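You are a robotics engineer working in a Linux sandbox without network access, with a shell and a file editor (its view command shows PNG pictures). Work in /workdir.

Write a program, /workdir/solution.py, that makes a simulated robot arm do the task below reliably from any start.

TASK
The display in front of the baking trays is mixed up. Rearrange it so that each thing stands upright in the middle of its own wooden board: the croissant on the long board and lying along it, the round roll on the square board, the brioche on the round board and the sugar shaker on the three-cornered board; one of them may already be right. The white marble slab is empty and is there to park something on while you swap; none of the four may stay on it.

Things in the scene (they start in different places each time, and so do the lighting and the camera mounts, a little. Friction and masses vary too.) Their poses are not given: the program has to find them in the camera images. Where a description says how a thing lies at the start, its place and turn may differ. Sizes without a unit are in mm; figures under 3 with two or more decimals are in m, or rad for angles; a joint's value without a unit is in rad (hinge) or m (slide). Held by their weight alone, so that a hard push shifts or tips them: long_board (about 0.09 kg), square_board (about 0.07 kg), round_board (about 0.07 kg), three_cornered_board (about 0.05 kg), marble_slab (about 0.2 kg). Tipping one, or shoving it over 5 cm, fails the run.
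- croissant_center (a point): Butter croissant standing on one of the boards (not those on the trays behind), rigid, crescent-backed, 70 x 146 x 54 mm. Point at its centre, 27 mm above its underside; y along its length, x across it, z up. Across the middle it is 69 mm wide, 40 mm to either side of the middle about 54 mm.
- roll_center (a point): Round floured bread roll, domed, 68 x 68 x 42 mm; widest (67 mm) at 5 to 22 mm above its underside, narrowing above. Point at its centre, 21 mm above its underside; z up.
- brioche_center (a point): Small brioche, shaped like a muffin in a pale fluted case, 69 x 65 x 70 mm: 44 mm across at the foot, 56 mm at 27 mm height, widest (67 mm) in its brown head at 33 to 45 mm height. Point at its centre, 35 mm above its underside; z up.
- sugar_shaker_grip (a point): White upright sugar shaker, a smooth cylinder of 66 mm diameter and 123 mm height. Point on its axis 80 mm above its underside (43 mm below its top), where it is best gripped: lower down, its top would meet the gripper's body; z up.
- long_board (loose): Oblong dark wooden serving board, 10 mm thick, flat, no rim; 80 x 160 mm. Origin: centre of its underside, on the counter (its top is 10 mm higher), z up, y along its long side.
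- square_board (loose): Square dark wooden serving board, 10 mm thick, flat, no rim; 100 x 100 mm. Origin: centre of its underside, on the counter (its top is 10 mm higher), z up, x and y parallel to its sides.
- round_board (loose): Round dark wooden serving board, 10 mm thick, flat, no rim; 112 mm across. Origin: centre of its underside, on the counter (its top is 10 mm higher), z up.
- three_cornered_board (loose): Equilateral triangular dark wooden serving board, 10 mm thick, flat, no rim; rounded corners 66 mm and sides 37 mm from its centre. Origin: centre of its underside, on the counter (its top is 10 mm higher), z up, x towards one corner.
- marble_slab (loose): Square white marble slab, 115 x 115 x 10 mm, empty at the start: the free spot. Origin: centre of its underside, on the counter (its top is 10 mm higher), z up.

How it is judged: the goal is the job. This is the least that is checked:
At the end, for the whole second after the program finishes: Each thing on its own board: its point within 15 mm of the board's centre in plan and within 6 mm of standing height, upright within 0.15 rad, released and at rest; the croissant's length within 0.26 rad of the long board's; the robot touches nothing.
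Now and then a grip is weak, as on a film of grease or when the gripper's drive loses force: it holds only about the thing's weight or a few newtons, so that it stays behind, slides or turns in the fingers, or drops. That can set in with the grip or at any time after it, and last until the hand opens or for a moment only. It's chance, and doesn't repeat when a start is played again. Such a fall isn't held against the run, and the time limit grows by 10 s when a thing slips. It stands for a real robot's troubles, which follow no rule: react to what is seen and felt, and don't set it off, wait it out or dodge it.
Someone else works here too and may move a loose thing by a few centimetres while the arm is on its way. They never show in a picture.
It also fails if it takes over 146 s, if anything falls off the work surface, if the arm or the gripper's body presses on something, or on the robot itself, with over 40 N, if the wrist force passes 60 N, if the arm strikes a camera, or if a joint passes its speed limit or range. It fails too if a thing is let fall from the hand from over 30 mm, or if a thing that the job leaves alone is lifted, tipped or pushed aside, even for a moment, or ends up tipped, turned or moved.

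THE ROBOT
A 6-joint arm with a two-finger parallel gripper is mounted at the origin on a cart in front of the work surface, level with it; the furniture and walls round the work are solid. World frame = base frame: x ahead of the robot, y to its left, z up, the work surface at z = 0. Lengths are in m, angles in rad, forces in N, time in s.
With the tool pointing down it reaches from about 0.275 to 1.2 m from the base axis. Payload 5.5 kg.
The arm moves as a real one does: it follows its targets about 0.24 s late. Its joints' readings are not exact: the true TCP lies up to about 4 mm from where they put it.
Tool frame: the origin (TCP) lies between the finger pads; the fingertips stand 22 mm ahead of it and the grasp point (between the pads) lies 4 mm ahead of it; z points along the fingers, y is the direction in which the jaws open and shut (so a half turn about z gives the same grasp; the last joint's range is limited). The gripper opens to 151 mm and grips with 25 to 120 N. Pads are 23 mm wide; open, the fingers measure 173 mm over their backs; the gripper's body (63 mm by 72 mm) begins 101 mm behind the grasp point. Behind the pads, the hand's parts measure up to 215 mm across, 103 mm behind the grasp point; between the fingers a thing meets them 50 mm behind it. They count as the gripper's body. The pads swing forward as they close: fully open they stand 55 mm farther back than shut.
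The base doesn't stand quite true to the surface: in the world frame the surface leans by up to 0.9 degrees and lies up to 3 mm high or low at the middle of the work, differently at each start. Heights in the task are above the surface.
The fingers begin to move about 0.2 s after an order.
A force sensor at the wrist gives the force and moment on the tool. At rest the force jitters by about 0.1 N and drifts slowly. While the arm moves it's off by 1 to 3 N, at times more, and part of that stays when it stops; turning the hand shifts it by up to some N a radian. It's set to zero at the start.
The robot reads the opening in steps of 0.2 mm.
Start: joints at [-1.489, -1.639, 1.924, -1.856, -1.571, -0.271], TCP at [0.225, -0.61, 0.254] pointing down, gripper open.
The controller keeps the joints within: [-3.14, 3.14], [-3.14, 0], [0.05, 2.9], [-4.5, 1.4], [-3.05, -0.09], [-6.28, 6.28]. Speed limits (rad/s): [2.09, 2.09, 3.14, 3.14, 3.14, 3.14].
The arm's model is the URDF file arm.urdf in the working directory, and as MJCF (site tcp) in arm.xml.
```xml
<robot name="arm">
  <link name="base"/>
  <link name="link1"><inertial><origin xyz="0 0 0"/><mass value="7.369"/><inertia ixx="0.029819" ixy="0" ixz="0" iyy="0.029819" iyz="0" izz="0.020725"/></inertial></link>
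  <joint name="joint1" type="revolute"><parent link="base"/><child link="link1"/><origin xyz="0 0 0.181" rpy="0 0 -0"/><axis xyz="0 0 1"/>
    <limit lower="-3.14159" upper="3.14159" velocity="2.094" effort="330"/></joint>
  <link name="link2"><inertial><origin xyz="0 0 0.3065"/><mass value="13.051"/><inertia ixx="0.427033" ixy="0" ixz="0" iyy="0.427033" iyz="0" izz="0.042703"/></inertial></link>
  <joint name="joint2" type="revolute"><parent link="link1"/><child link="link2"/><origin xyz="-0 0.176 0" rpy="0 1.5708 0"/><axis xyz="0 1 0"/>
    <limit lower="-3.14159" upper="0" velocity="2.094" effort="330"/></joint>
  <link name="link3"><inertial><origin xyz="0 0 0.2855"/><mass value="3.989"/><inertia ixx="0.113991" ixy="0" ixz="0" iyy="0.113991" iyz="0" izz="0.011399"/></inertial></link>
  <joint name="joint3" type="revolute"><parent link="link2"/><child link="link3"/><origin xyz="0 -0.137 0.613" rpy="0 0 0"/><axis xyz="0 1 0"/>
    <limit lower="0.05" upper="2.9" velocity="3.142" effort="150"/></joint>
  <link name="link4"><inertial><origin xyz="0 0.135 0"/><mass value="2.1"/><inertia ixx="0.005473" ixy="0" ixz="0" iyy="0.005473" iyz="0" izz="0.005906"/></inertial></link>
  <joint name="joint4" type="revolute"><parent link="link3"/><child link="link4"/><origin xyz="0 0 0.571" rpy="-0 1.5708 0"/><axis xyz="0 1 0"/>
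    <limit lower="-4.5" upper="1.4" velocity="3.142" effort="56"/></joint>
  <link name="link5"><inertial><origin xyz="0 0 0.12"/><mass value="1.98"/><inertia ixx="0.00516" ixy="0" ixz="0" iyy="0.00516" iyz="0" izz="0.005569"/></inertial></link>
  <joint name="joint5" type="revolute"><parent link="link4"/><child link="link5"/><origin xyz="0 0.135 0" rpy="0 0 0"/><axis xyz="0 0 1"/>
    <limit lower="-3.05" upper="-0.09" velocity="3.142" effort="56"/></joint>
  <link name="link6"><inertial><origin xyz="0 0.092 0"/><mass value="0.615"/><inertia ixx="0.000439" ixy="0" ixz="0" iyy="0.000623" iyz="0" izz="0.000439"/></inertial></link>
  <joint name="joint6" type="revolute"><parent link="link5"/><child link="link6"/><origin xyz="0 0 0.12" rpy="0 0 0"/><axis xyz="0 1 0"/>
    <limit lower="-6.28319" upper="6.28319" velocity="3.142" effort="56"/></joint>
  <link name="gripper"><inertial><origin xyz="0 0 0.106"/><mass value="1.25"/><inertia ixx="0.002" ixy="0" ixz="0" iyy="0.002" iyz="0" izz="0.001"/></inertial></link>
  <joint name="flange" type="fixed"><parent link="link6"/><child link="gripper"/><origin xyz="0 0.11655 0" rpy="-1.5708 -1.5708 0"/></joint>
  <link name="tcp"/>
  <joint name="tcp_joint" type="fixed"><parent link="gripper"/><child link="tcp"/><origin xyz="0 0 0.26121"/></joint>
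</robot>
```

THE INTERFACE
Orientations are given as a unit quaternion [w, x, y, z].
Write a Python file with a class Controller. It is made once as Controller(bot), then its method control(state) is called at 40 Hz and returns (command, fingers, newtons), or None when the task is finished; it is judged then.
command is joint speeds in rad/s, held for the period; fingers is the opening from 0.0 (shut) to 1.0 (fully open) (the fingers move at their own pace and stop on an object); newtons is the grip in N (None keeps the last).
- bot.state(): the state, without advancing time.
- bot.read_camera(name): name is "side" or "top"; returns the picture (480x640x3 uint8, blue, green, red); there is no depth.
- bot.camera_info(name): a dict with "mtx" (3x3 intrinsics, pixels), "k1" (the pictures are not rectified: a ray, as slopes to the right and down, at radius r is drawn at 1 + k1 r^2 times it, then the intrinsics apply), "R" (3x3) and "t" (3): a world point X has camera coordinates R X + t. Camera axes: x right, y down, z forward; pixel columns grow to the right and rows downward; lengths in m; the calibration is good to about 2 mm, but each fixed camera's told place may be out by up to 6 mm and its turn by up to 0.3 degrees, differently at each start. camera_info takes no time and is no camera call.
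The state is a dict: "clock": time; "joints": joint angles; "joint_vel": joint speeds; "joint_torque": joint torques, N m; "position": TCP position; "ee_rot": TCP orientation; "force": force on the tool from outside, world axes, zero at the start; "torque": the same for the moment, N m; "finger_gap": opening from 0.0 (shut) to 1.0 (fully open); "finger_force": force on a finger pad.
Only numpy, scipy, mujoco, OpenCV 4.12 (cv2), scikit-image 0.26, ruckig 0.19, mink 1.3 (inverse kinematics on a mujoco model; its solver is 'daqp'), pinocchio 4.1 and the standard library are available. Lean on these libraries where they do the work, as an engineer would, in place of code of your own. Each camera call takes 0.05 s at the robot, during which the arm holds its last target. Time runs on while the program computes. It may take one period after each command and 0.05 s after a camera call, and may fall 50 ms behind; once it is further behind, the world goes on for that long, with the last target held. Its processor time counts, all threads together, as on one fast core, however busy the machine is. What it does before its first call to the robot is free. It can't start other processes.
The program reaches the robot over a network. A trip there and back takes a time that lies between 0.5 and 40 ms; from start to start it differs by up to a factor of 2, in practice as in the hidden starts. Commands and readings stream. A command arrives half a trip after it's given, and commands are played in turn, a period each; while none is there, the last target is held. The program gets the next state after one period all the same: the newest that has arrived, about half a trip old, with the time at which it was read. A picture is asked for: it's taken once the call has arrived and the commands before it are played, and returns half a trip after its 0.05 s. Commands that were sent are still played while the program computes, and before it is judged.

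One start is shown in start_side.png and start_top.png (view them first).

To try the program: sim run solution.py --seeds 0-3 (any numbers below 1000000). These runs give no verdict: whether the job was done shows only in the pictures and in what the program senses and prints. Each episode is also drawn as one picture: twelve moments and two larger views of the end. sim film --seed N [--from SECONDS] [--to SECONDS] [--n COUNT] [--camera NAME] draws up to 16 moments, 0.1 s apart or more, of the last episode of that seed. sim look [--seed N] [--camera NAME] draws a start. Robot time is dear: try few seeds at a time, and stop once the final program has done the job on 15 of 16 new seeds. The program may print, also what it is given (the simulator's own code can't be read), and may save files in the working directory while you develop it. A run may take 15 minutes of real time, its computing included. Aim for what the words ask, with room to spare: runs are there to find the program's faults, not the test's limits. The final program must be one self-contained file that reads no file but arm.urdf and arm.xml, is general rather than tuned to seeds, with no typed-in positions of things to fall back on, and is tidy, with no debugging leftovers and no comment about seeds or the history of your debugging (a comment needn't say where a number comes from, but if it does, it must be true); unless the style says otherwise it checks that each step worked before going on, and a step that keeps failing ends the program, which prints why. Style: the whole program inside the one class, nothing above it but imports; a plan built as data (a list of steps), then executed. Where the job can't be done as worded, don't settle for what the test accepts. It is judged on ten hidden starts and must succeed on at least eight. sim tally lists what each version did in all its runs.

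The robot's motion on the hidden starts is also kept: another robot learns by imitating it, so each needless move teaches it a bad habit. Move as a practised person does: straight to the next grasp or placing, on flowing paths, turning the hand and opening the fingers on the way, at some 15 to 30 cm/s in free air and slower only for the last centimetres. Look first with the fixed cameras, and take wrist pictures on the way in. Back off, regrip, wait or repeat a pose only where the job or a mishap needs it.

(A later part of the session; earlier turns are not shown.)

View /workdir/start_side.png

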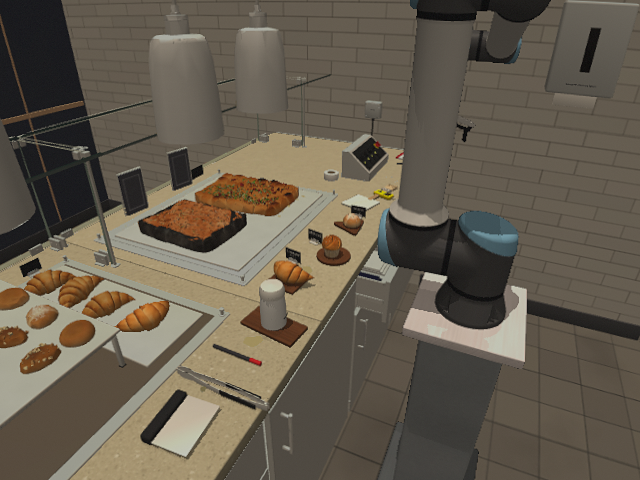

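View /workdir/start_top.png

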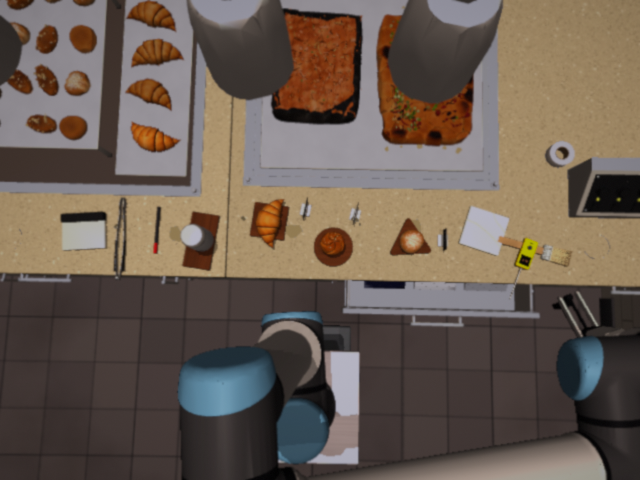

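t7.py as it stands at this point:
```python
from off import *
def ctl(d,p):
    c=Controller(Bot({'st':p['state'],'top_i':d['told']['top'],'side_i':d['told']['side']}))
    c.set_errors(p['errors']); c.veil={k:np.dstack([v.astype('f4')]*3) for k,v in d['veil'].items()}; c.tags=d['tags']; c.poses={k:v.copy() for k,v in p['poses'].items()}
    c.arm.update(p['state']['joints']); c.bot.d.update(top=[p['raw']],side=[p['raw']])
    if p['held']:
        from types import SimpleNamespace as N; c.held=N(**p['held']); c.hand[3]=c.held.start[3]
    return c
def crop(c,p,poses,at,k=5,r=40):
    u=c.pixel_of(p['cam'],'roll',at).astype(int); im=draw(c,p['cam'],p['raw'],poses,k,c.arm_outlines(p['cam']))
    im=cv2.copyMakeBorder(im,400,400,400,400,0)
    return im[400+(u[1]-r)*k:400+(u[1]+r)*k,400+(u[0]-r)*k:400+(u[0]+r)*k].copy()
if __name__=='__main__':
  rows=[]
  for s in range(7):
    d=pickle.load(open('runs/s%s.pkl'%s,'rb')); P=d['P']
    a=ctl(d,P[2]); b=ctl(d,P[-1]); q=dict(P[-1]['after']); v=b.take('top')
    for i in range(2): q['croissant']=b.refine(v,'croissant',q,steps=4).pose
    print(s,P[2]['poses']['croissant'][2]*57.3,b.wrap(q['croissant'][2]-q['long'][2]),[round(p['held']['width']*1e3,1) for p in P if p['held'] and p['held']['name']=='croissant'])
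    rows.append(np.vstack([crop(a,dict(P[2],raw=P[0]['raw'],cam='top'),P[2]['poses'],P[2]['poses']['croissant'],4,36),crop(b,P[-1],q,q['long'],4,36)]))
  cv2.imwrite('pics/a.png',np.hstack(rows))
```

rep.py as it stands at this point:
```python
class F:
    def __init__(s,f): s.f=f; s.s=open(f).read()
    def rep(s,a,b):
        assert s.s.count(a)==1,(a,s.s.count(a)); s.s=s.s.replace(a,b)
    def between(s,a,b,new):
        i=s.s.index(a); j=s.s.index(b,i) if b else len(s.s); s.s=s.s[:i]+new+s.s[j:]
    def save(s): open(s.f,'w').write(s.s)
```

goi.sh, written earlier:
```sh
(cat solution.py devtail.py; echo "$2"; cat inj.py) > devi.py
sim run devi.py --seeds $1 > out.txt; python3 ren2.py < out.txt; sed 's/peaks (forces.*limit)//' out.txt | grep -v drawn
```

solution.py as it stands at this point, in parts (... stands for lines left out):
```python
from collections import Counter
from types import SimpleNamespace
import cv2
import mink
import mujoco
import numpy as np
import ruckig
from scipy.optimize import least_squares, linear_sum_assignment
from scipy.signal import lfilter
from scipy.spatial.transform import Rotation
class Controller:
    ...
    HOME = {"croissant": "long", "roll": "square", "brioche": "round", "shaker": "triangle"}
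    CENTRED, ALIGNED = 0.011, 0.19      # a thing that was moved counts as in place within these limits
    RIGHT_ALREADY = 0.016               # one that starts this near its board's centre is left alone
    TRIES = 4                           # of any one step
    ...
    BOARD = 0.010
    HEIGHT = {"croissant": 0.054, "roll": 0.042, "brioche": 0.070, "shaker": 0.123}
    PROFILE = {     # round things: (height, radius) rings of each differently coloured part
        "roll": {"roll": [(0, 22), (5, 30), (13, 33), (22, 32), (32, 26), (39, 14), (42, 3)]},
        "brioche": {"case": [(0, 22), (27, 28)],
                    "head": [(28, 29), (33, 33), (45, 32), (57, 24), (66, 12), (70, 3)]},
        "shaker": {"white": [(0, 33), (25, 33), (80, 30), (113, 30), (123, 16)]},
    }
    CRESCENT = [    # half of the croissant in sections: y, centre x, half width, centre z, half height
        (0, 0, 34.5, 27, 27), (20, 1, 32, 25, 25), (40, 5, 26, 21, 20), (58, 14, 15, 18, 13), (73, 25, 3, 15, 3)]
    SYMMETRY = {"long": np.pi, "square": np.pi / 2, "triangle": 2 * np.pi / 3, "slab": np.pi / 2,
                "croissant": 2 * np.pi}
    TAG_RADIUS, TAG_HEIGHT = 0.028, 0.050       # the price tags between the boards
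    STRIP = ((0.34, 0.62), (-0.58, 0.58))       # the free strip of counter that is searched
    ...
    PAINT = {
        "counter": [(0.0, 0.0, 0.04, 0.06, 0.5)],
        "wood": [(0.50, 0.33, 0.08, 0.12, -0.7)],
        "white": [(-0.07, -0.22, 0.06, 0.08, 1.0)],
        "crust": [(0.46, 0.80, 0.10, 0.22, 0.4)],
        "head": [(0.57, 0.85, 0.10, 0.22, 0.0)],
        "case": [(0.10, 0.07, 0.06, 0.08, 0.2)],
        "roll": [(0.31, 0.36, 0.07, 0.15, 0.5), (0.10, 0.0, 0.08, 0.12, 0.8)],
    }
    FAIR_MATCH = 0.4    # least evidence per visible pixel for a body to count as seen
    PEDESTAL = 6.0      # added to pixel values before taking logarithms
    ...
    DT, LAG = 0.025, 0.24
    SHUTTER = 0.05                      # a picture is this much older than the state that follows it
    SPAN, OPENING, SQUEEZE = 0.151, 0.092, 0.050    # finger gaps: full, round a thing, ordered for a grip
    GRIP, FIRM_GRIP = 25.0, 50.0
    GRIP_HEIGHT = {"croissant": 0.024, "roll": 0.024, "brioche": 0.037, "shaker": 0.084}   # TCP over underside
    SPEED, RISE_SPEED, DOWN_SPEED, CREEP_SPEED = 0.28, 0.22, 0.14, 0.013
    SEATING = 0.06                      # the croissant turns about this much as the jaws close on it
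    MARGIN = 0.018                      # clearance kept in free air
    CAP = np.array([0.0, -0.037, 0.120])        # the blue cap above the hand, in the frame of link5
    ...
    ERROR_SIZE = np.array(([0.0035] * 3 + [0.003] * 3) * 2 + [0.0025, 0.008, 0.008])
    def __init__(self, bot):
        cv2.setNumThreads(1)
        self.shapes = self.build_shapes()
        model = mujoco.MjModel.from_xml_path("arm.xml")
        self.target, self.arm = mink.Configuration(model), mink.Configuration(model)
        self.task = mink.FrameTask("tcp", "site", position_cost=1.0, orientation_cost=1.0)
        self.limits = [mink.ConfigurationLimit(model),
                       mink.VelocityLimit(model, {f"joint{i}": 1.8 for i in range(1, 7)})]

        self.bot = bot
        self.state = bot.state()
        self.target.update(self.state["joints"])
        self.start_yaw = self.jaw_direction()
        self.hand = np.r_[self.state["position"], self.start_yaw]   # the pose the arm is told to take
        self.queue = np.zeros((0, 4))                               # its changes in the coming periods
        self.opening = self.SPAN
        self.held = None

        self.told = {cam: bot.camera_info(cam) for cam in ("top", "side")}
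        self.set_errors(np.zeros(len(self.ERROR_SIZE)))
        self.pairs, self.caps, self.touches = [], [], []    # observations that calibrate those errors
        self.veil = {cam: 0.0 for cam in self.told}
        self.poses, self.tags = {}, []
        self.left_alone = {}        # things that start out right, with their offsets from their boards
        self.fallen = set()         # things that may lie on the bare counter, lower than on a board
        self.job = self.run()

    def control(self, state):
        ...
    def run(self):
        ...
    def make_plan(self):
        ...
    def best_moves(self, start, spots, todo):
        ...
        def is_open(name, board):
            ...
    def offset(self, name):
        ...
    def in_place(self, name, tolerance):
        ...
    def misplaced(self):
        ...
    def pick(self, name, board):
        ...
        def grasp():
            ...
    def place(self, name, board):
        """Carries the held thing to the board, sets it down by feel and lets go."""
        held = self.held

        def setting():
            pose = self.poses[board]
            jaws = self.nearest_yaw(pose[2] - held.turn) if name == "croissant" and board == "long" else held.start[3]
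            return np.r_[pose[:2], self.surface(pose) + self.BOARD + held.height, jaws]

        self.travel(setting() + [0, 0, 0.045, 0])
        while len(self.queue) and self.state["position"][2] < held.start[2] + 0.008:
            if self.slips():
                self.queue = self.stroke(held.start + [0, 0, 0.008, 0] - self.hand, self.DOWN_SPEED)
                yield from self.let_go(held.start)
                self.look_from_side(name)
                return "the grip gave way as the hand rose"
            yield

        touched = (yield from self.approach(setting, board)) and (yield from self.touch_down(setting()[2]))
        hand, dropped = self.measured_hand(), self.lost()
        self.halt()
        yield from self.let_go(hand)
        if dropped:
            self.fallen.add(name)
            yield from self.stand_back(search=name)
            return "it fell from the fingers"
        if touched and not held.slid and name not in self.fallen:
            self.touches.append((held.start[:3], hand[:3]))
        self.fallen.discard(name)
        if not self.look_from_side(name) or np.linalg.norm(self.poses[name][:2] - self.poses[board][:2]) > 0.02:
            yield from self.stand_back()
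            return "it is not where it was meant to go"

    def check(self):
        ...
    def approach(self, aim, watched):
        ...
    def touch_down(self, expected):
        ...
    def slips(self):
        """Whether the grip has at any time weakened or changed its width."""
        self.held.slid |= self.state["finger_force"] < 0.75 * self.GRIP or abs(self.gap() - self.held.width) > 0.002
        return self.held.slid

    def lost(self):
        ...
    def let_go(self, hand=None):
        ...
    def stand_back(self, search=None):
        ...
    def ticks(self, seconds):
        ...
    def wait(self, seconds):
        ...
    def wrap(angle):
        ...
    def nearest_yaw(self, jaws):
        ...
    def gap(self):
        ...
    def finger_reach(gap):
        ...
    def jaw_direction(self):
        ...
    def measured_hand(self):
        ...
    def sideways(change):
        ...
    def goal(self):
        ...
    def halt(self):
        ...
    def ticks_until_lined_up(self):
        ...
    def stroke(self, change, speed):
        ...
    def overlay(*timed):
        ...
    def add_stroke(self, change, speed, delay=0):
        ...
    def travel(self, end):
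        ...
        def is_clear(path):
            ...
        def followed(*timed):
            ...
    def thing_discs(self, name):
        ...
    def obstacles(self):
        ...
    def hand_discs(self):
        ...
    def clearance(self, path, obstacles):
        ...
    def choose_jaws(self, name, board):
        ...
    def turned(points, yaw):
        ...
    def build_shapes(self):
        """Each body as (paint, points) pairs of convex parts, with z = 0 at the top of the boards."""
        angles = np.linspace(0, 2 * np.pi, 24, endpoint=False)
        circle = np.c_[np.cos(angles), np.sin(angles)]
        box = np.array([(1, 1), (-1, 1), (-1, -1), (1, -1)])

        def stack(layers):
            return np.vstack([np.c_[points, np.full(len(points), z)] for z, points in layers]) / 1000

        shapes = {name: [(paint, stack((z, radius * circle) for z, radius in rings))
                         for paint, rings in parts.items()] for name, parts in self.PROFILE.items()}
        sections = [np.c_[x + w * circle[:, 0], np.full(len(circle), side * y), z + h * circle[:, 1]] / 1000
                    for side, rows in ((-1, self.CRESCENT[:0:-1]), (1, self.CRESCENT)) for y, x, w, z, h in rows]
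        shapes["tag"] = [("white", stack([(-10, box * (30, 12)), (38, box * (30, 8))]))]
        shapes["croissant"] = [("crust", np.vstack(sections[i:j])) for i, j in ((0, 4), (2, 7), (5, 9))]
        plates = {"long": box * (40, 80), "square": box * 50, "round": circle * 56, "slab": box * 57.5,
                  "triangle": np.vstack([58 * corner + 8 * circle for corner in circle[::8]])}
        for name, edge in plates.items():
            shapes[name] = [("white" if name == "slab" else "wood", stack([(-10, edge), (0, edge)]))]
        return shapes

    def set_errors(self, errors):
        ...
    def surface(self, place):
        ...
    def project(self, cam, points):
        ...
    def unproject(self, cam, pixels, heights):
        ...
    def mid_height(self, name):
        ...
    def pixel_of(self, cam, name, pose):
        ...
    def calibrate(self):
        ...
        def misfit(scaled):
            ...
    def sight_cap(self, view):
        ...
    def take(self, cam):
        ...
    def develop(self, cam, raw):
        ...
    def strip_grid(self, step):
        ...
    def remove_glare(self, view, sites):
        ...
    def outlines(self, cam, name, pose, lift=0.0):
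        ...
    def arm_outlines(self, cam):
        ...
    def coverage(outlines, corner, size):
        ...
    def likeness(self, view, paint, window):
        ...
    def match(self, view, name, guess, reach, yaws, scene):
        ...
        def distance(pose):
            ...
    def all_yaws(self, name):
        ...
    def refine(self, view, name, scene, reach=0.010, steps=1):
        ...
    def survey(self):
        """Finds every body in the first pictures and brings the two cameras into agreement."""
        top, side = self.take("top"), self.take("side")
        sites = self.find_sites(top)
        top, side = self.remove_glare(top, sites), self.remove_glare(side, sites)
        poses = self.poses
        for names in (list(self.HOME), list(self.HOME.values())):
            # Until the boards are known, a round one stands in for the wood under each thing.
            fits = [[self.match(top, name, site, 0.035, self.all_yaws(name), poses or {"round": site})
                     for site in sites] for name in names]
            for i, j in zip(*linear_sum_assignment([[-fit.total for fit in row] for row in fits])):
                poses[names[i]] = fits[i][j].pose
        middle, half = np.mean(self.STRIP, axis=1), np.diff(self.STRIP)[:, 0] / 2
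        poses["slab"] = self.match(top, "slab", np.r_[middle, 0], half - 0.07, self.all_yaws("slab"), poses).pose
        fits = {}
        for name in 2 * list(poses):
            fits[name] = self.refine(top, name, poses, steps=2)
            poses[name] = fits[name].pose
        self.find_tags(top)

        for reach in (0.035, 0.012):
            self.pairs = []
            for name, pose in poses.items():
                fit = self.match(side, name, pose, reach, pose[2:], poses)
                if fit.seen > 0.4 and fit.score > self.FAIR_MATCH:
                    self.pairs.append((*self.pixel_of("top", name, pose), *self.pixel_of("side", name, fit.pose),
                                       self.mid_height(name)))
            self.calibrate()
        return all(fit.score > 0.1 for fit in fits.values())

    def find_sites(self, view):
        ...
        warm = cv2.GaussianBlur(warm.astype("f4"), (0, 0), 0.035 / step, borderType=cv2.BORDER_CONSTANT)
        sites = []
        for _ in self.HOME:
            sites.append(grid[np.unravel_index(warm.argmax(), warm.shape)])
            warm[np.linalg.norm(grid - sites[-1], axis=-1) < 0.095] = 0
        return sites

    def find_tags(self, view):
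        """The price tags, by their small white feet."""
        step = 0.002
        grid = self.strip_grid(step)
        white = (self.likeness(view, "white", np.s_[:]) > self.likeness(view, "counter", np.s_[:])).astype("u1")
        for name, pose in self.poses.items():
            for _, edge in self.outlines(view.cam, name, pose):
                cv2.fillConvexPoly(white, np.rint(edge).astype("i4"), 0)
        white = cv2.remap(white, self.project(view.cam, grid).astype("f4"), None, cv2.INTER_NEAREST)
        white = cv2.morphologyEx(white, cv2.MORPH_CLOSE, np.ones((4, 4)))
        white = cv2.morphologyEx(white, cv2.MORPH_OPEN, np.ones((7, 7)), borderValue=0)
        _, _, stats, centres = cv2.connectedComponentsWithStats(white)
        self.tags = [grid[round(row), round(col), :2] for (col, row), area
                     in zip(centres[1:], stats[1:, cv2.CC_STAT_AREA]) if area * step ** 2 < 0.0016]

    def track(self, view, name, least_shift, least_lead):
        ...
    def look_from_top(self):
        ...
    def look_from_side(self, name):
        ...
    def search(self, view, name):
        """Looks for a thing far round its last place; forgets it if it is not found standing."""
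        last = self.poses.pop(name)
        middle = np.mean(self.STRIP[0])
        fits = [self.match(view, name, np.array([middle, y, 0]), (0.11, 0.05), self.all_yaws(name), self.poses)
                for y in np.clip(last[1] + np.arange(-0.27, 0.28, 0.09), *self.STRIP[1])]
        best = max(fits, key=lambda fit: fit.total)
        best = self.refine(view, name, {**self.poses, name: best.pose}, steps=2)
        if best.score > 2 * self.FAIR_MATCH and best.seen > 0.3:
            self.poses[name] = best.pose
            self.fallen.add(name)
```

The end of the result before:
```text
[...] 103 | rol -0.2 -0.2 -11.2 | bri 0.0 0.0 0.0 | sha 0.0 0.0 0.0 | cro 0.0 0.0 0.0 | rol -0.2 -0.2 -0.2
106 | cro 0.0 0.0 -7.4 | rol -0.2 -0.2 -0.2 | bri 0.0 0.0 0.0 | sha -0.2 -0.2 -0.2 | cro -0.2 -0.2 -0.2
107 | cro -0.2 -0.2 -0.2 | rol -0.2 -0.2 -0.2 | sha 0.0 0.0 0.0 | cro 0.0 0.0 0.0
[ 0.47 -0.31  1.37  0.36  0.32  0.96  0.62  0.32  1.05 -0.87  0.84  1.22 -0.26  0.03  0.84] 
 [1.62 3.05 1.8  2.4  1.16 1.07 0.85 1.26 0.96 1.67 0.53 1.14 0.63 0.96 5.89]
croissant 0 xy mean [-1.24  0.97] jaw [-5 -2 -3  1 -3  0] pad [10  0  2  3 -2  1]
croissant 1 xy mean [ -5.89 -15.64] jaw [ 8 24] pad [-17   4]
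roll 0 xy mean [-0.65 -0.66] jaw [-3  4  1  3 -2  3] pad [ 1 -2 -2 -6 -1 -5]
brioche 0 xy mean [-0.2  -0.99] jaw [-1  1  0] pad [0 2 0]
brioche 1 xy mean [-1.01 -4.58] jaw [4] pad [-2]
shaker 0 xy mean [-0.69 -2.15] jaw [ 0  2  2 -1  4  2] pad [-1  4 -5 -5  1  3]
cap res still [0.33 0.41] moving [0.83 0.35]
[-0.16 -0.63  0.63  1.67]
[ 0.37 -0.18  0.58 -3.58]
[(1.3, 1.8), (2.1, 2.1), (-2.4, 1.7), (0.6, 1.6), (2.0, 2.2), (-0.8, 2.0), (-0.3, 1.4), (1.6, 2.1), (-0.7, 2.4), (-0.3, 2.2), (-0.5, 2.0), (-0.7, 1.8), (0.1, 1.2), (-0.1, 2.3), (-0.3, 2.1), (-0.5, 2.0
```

```bash
cd /workdir; cat > t13.py <<'E'
from t7 import *
ims=[]
for s in sys.argv[1:]:
    d=pickle.load(open('runs/s%s.pkl'%s,'rb')); P=d['P']; print(s)
    for p in P[2:]:
        if p['cam']=='top' and p['fits']['triangle'].clear>.9 or p['phase']=='place shaker triangle': print('  %.1f'%p['state']['clock'],p['cam'],p['phase'],p['after']['triangle']*[1e3,1e3,57.3],p['after'].get('shaker',np.zeros(3))[:2]*1e3,p['state']['position'][:2]*1e3)
    p=P[-1]; c=ctl(d,p); c.set_errors(p['errors2']); ims.append(crop(c,p,p['after'],p['after']['triangle'],7,32))
cv2.imwrite('pics/a.png',np.hstack(ims))
E
python3 t13.py 102 106 107 101
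```

View /workdir/pics/a.png

```text
102
  2.3 top pick croissant slab [475.16 417.51   3.45] [ 449.99 -401.99] [ 352.81 -245.31]
  4.3 top pick croissant slab [475.67 418.12   3.33] [ 450.65 -401.35] [445.09  31.5 ]
  14.6 top pick shaker triangle [475.28 416.98   4.04] [ 450.67 -401.12] [ 449.14 -108.67]
  16.6 top pick shaker triangle [474.5  417.33   3.79] [ 449.41 -400.81] [ 450.63 -401.05]
  19.6 top place shaker triangle [474.43 417.38   3.75] [0. 0.] [467.38 124.65]
  20.5 side place shaker triangle [474.43 417.38   3.75] [0. 0.] [474.53 371.66]
  22.0 side place shaker triangle [474.43 417.38   3.75] [474.2  417.27] [474.45 417.39]
  26.8 top place croissant long [476.59 420.84   3.89] [473.32 412.39] [ 435.04 -104.67]
  30.9 top place croissant long [476.61 420.67   3.39] [473.32 412.53] [ 311.43 -396.24]
106
  1.6 top pick croissant slab [466.92 421.87 109.9 ] [ 491.06 -446.8 ] [ 339.81 -439.94]
  3.5 top pick croissant slab [468.12 422.36 109.94] [ 492.47 -446.88] [ 489.45 -212.53]
  7.2 top place croissant slab [468.73 423.07 109.96] [ 493.02 -446.4 ] [311.65 -12.54]
  9.7 top pick roll square [468.78 422.95 110.43] [ 493.43 -446.06] [528.98 187.82]
  15.8 top pick brioche round [469.02 425.05 109.97] [ 493.68 -446.18] [479.97 135.06]
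  23.5 top pick shaker triangle [466.59 421.99 110.08] [ 493.65 -446.07] [ 511.63 -154.74]
  25.6 top pick shaker triangle [466.53 421.69 109.98] [ 493.24 -446.17] [ 493.61 -446.  ]
  28.7 top place shaker triangle [467.29 420.32 110.83] [0. 0.] [476.98 131.3 ]
  29.7 side place shaker triangle [467.29 420.32 110.83] [0. 0.] [470.2  374.69]
  31.3 side place shaker triangle [467.29 420.32 110.83] [467.18 420.22] [467.31 420.33]
  34.7 top pick croissant long [469.42 426.08 109.89] [467.89 416.63] [467.25   4.09]
  36.4 top place croissant long [469.25 425.59 109.74] [467.77 416.95] [ 479.9  -159.35]
  41.4 top place croissant long [469.04 425.53 109.74] [467.84 417.  ] [ 311.79 -453.1 ]
107
  1.7 top pick croissant slab [464.16 192.79  11.02] [ 452.7  -410.66] [ 324.24 -429.38]
  3.6 top pick croissant slab [464.37 192.16  10.8 ] [ 453.   -411.33] [ 440.86 -209.24]
  14.9 top pick shaker triangle [465.56 193.94  11.1 ] [ 452.86 -411.  ] [ 453.4  -410.63]
  17.2 top place shaker triangle [465.09 193.92  10.79] [0. 0.] [461.64 -71.1 ]
  18.2 side place shaker triangle [465.09 193.92  10.79] [0. 0.] [465.64 167.79]
  19.8 side place shaker triangle [465.09 193.92  10.79] [464.88 193.88] [465.13 193.92]
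  22.5 top pick croissant long [467.52 196.51  11.34] [465.01 190.34] [452.07 -20.96]
  24.1 top place croissant long [467.24 196.24  11.56] [465.07 190.24] [ 453.69 -123.68]
  28.4 top place croissant long [467.13 196.3   11.33] [464.96 190.19] [ 311.81 -416.8 ]
101
  3.0 top pick roll slab [486.85 189.91  97.99] [ 472.84 -512.17] [397.22 -87.96]
  9.7 top place roll slab [486.59 188.85  98.05] [ 473.63 -513.09] [ 311.76 -278.49]
  12.1 top pick shaker triangle [486.3  189.13  98.14] [ 472.62 -512.11] [ 473.58 -513.02]
  14.7 top place shaker triangle [485.95 188.84  98.13] [0. 0.] [ 482.33 -103.71]
  15.6 side place shaker triangle [485.95 188.84  98.13] [0. 0.] [486.68 143.16]
  17.2 side place shaker triangle [485.95 188.84  98.13] [485.81 188.78] [485.99 188.85]
  22.8 top place croissant long [489.31 191.29  98.12] [485.25 184.4 ] [ 463.63 -220.85]
  26.3 top pick roll square [488.93 191.24  98.18] [485.38 184.84] [ 472.66 -507.84]
  28.2 top pick roll square [488.91 190.95  98.05] [485.31 184.77] [ 446.46 -258.7 ]
  35.4 top place roll square [489.01 191.01  97.82] [485.37 184.93] [311.74 347.69]
```

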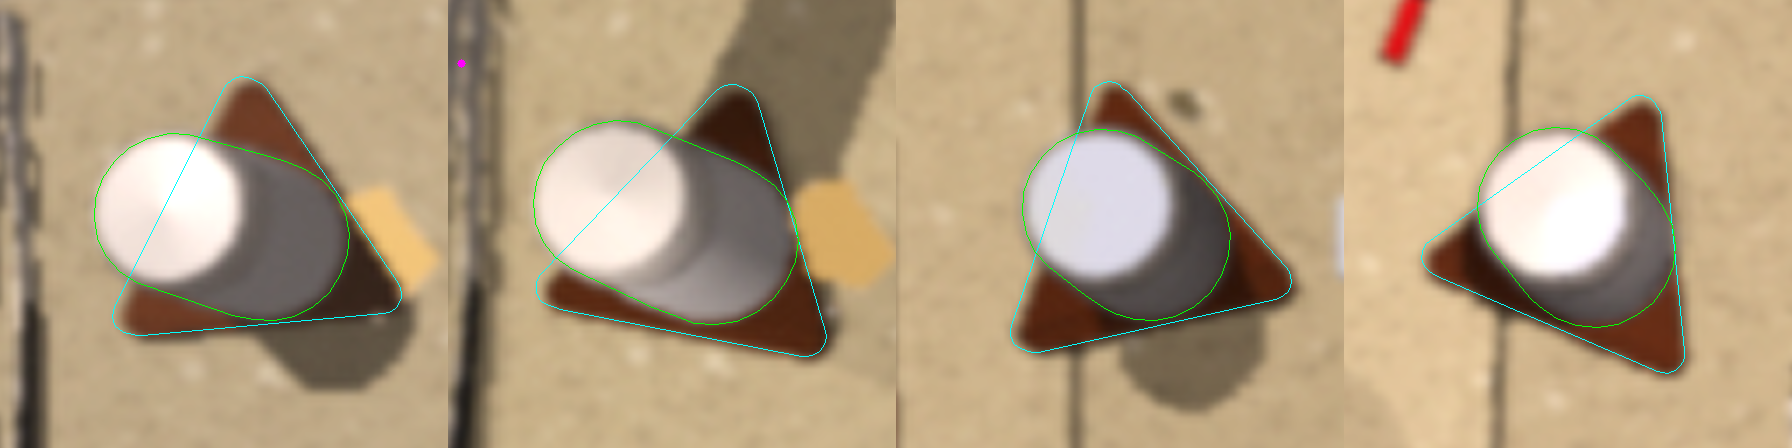

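```bash
cd /workdir; cat > t14.py <<'E'
from t7 import *
import solution
D=[pickle.load(open('runs/s%s.pkl'%s,'rb')) for s in list(range(3,15))+[101,102,103,106,107]]
for sharp,shrink in((0,0),(0,1.5),(0,2.5),(1,0),(1,1),(1.6,.7)):
  B={k:[] for k in('long','square','round','triangle')};T={k:[] for k in Controller.HOME}
  for d in D:
    P=d['P']; c=ctl(d,P[-1]); c.set_errors(d['errors'])
    for n in B:
        pts=c.shapes[n][0][1]; r={'long':(40,80),'square':(50,50),'round':(56,56),'triangle':(37,37)}[n]; pts[:,:2]*=1-shrink/np.array(r)
    emp={k:[] for k in B};cov={k:[] for k in B}; hand={}
    for p in P[2:]:
        if p['cam']=='side':
            if p['phase'].startswith('place') and not p['held'] and 'slab' not in p['phase']: hand[p['phase'].split()[1]]=p['state']['position'][:2]
            continue
        c.state=p['state'];c.held=None; c.arm.update(p['state']['joints']-.05*p['state']['joint_vel'])
        raw=p['raw'].astype('f4'); raw=np.clip(raw+sharp*(raw-cv2.GaussianBlur(raw,(0,0),1)),0,255)
        v=c.develop('top',raw); q=dict(p['after'])
        for n in q:
            if n=='slab': continue
            for i in range(1): f=c.refine(v,n,q); q[n]=f.pose
            if f.clear<.97: continue
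            if n in B: (emp if f.seen>.95 else cov)[n].append(f.pose[:2])
            elif n in hand: T[n].append(np.r_[f.pose[:2]-hand.pop(n),np.sign(f.pose[1])])
    for n in B:
        if emp[n] and cov[n]: B[n]+=[x-np.mean(emp[n],0) for x in(cov[n][0],cov[n][-1])]
  print(sharp,shrink,{n[:3]:(np.sqrt((np.array(B[n])**2).sum(1).mean())*1e3).round(1).item() for n in B},{n[:3]:(np.round(np.median(np.array(T[n])[:,1]*np.array(T[n])[:,2])*1e3,1).item(),np.round(np.median(np.hypot(*np.array(T[n])[:,:2].T))*1e3,1).item()) for n in T})
E
python3 t14.py
```

```text
0 0 {'lon': 1.9, 'squ': 1.1, 'rou': 0.4, 'tri': 2.5} {'cro': (-1.1, 2.5), 'rol': (-2.8, 4.1), 'bri': (1.1, 1.6), 'sha': (-2.2, 2.7)}
0 1.5 {'lon': 1.1, 'squ': 0.7, 'rou': 0.3, 'tri': 1.3} {'cro': (-1.2, 2.5), 'rol': (-2.8, 4.1), 'bri': (1.1, 1.6), 'sha': (-2.3, 2.7)}
0 2.5 {'lon': 0.7, 'squ': 0.6, 'rou': 0.2, 'tri': 0.5} {'cro': (-1.5, 2.5), 'rol': (-2.8, 4.1), 'bri': (1.1, 1.6), 'sha': (-2.2, 2.7)}
1 0 {'lon': 1.7, 'squ': 1.0, 'rou': 0.3, 'tri': 2.1} {'cro': (-1.3, 2.5), 'rol': (-2.9, 4.4), 'bri': (1.3, 1.6), 'sha': (-2.3, 2.6)}
1 1 {'lon': 1.2, 'squ': 0.7, 'rou': 0.2, 'tri': 1.3} {'cro': (-1.4, 2.5), 'rol': (-2.9, 4.4), 'bri': (1.3, 1.6), 'sha': (-2.3, 2.7)}
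1.6 0.7 {'lon': 1.5, 'squ': 0.8, 'rou': 0.3, 'tri': 1.6} {'cro': (-1.3, 2.5), 'rol': (-3.8, 4.8), 'bri': (1.3, 1.7), 'sha': (-2.4, 2.7)}
```

```bash
cd /workdir; python3 - <<'E'
from rep import F
f=F('solution.py')
f.between('''        plates = {"long"''','''        for name, edge in plates''','''        # Blur eats into the dark boards, so they are drawn 2 mm smaller all round than they are.
        plates = {"long": box * (38, 78), "square": box * 48, "round": circle * 54, "slab": box * 57.5,
                  "triangle": np.vstack([58 * corner + 6 * circle for corner in circle[::8]])}
''')
f.rep("self.held.width) > 0.002","self.held.width) > 0.0006")
f.between("        self.travel(setting() + [0, 0, 0.045, 0])","        hand, dropped","""        self.travel(setting() + [0, 0, 0.045, 0])
        while len(self.queue) and self.state["position"][2] < held.start[2] + 0.020 and not self.slips():
            yield
        put_back = held.slid
        if put_back:    # still over its old place, where a fresh grip is safer than carrying on
            back = np.r_[held.start[:2], self.state["position"][2] + 0.002, held.start[3]]
            self.queue = np.tile((back - self.hand) / 4, (4, 1))
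            yield from self.wait(0.15)
            touched = yield from self.touch_down(held.start[2])
        else:
            touched = (yield from self.approach(setting, board)) and (yield from self.touch_down(setting()[2]))
""")
f.rep('''        if touched and not held.slid and''','''        if put_back:
            self.look_from_side(name)
            return "the grip gave way as the hand rose"
        if touched and not held.slid and''')
f.rep("        self.poses, self.tags = {}, []\n","        self.poses, self.tags = {}, []\n        self.white_clutter = None   # where the top camera sees white things that are none of the bodies\n")
f.rep('''        white = cv2.remap(white,''','''        self.white_clutter = white > 0
        white = cv2.remap(white,''')
f.rep('''        middle = np.mean(self.STRIP[0])
        fits''','''        if name == "shaker":
            view.colour[self.white_clutter] = 0.0       # as if bare counter
        middle = np.mean(self.STRIP[0])
        fits''')
f.rep('''    def find_tags(self, view):
        """The price tags, by their small white feet."""''','''    def find_clutter(self, view):
        """Notes what else looks white, and among that the price tags, by their small feet."""''')
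f.rep("self.find_tags(top)","self.find_clutter(top)")
f.save()
E
cat >> inj.py <<'E'
E
python3 - <<'E'
# offline: the search on the recorded picture that went wrong
from t7 import *
d=pickle.load(open('runs/s105.pkl','rb')); P=d['P']
c=ctl(d,P[0]); c.bot.d.update(top=[P[0]['raw']],side=[P[1]['raw']]); c.veil={'top':0.,'side':0.}; c.tags=[]; c.survey(); wc=c.white_clutter
p=[p for p in P if 21<p['state']['clock']<21.4][0]; c=ctl(d,p); c.white_clutter=wc; v,f=c.look_from_top(); c.search(v,'shaker'); print(c.poses['shaker']*1e3,c.poses['long']*1e3)
E
bash goi.sh 108-113 "NDROP=1;ONLY=['shaker'];STOP=0"
```

```text
[478.12 408.65   0.  ] [ 467.72  423.72 1576.05]
seed 108: ran (49.34 s, 0.57 s of it while the program computed)
  : {'wrist_N': 30.09, 'joint_speed': 0.46}
  printed:
    27.71 SLIP place shaker triangle ff 18.7 gap 61.3/61.7 [-0.001 -0.     0.001]
    30.2 s, place shaker triangle: the grip gave way as the hand rose.
    32.13 INJECT shaker [0.482 0.102 0.163] under 79
    32.36 SLIP place shaker triangle ff 0.0 gap 63.4/61.3 [-0.002 -0.158  0.06 ]
    34.5 top MOVED shaker [-0. 21.  0.] hand dist 167
    search shaker [0.47887526 0.03325807 0.        ] 1.8392693275959966
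    34.5 s, place shaker triangle: it fell from the fingers.
    Done: each thing stands on its own board.
    ID 41811518 end {'croissant': [1, 0], 'roll': [-3, 0], 'brioche': [-1, 0], 'shaker': [-1, -1]} yaw -0.10
seed 109: ran (17.02 s, 0.53 s of it while the program computed)
  : {'wrist_N': 15.18, 'joint_speed': 0.3}
  printed:
    13.26 INJECT shaker [ 0.475 -0.085  0.164] under 79
    13.48 SLIP place shaker triangle ff 0.0 gap 63.7/61.7 [ 0.035 -0.138  0.071]
    search shaker None False
    15.6 s, place shaker triangle: it fell from the fingers.
    Stopped: cannot find the shaker standing upright on the counter.
    ID 53996027 end {'croissant': [-16, -410], 'roll': [-10, 839], 'brioche': [1, 11]} yaw -0.11
seed 110: ran (15.3 s, 0.49 s of it while the program computed)
  : {'wrist_N': 14.38, 'joint_speed': 0.25}
  printed:
    11.78 INJECT shaker [ 0.443 -0.062  0.164] under 79
    12.00 SLIP place shaker triangle ff 0.0 gap 63.7/61.5 [ 0.    -0.116  0.068]
    13.9 top MOVED triangle [-12. -41.  23.] hand dist 130
    search shaker None False
    13.9 s, place shaker triangle: it fell from the fingers.
    Stopped: cannot find the shaker standing upright on the counter.
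    ID 58534760 end {'croissant': [51, 413], 'roll': [-48, -206], 'brioche': [39, -629]} yaw 0.12
seed 111: ran (47.78 s, 0.55 s of it while the program computed)
  : {'wrist_N': 24.41, 'joint_speed': 0.32}
  printed:
    22.01 INJECT shaker [ 0.449 -0.298  0.196] under 112
    22.23 SLIP place shaker triangle ff 0.0 gap 64.1/62.0 [-0.02  -0.792  0.102]
    24.2 top MOVED shaker [10. 54.  0.] hand dist 139
    search shaker [ 0.45486386 -0.38611301  0.        ] 1.8563678791422025
    24.2 s, place shaker triangle: it fell from the fingers.
    Done: each thing stands on its own board.
    ID 15984994 end {'croissant': [2, -2], 'roll': [1, -5], 'brioche': [0, -4], 'shaker': [1, 0]} yaw -0.08
seed 112: ran (41.78 s, 0.48 s of it while the program computed)
  : {'wrist_N': 19.18, 'joint_speed': 0.33}
  printed:
    13.41 INJECT shaker [ 0.486 -0.109  0.19 ] under 105
    13.63 SLIP place shaker triangle ff 0.0 gap 64.1/62.0 [ 0.035 -0.372  0.071]
    32.5 s, check: not in place: shaker.
    Done: each thing stands on its own board.
    ID 8824134 end {'croissant': [-1, 0], 'roll': [0, -6], 'brioche': [0, 1], 'shaker': [0, 2]} yaw -0.05
seed 113: stopped at 14.87 s: the force at the wrist passed 60 N (14.87 s, 0.38 s of it while the program computed)
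  : {'wrist_N': 63.13, 'joint_speed': 0.29}
  printed:
    12.94 INJECT shaker [0.471 0.231 0.173] under 89
    13.17 SLIP place shaker triangle ff 0.1 gap 63.2/61.3 [ 0.025 -0.218  0.076]
6 run
```

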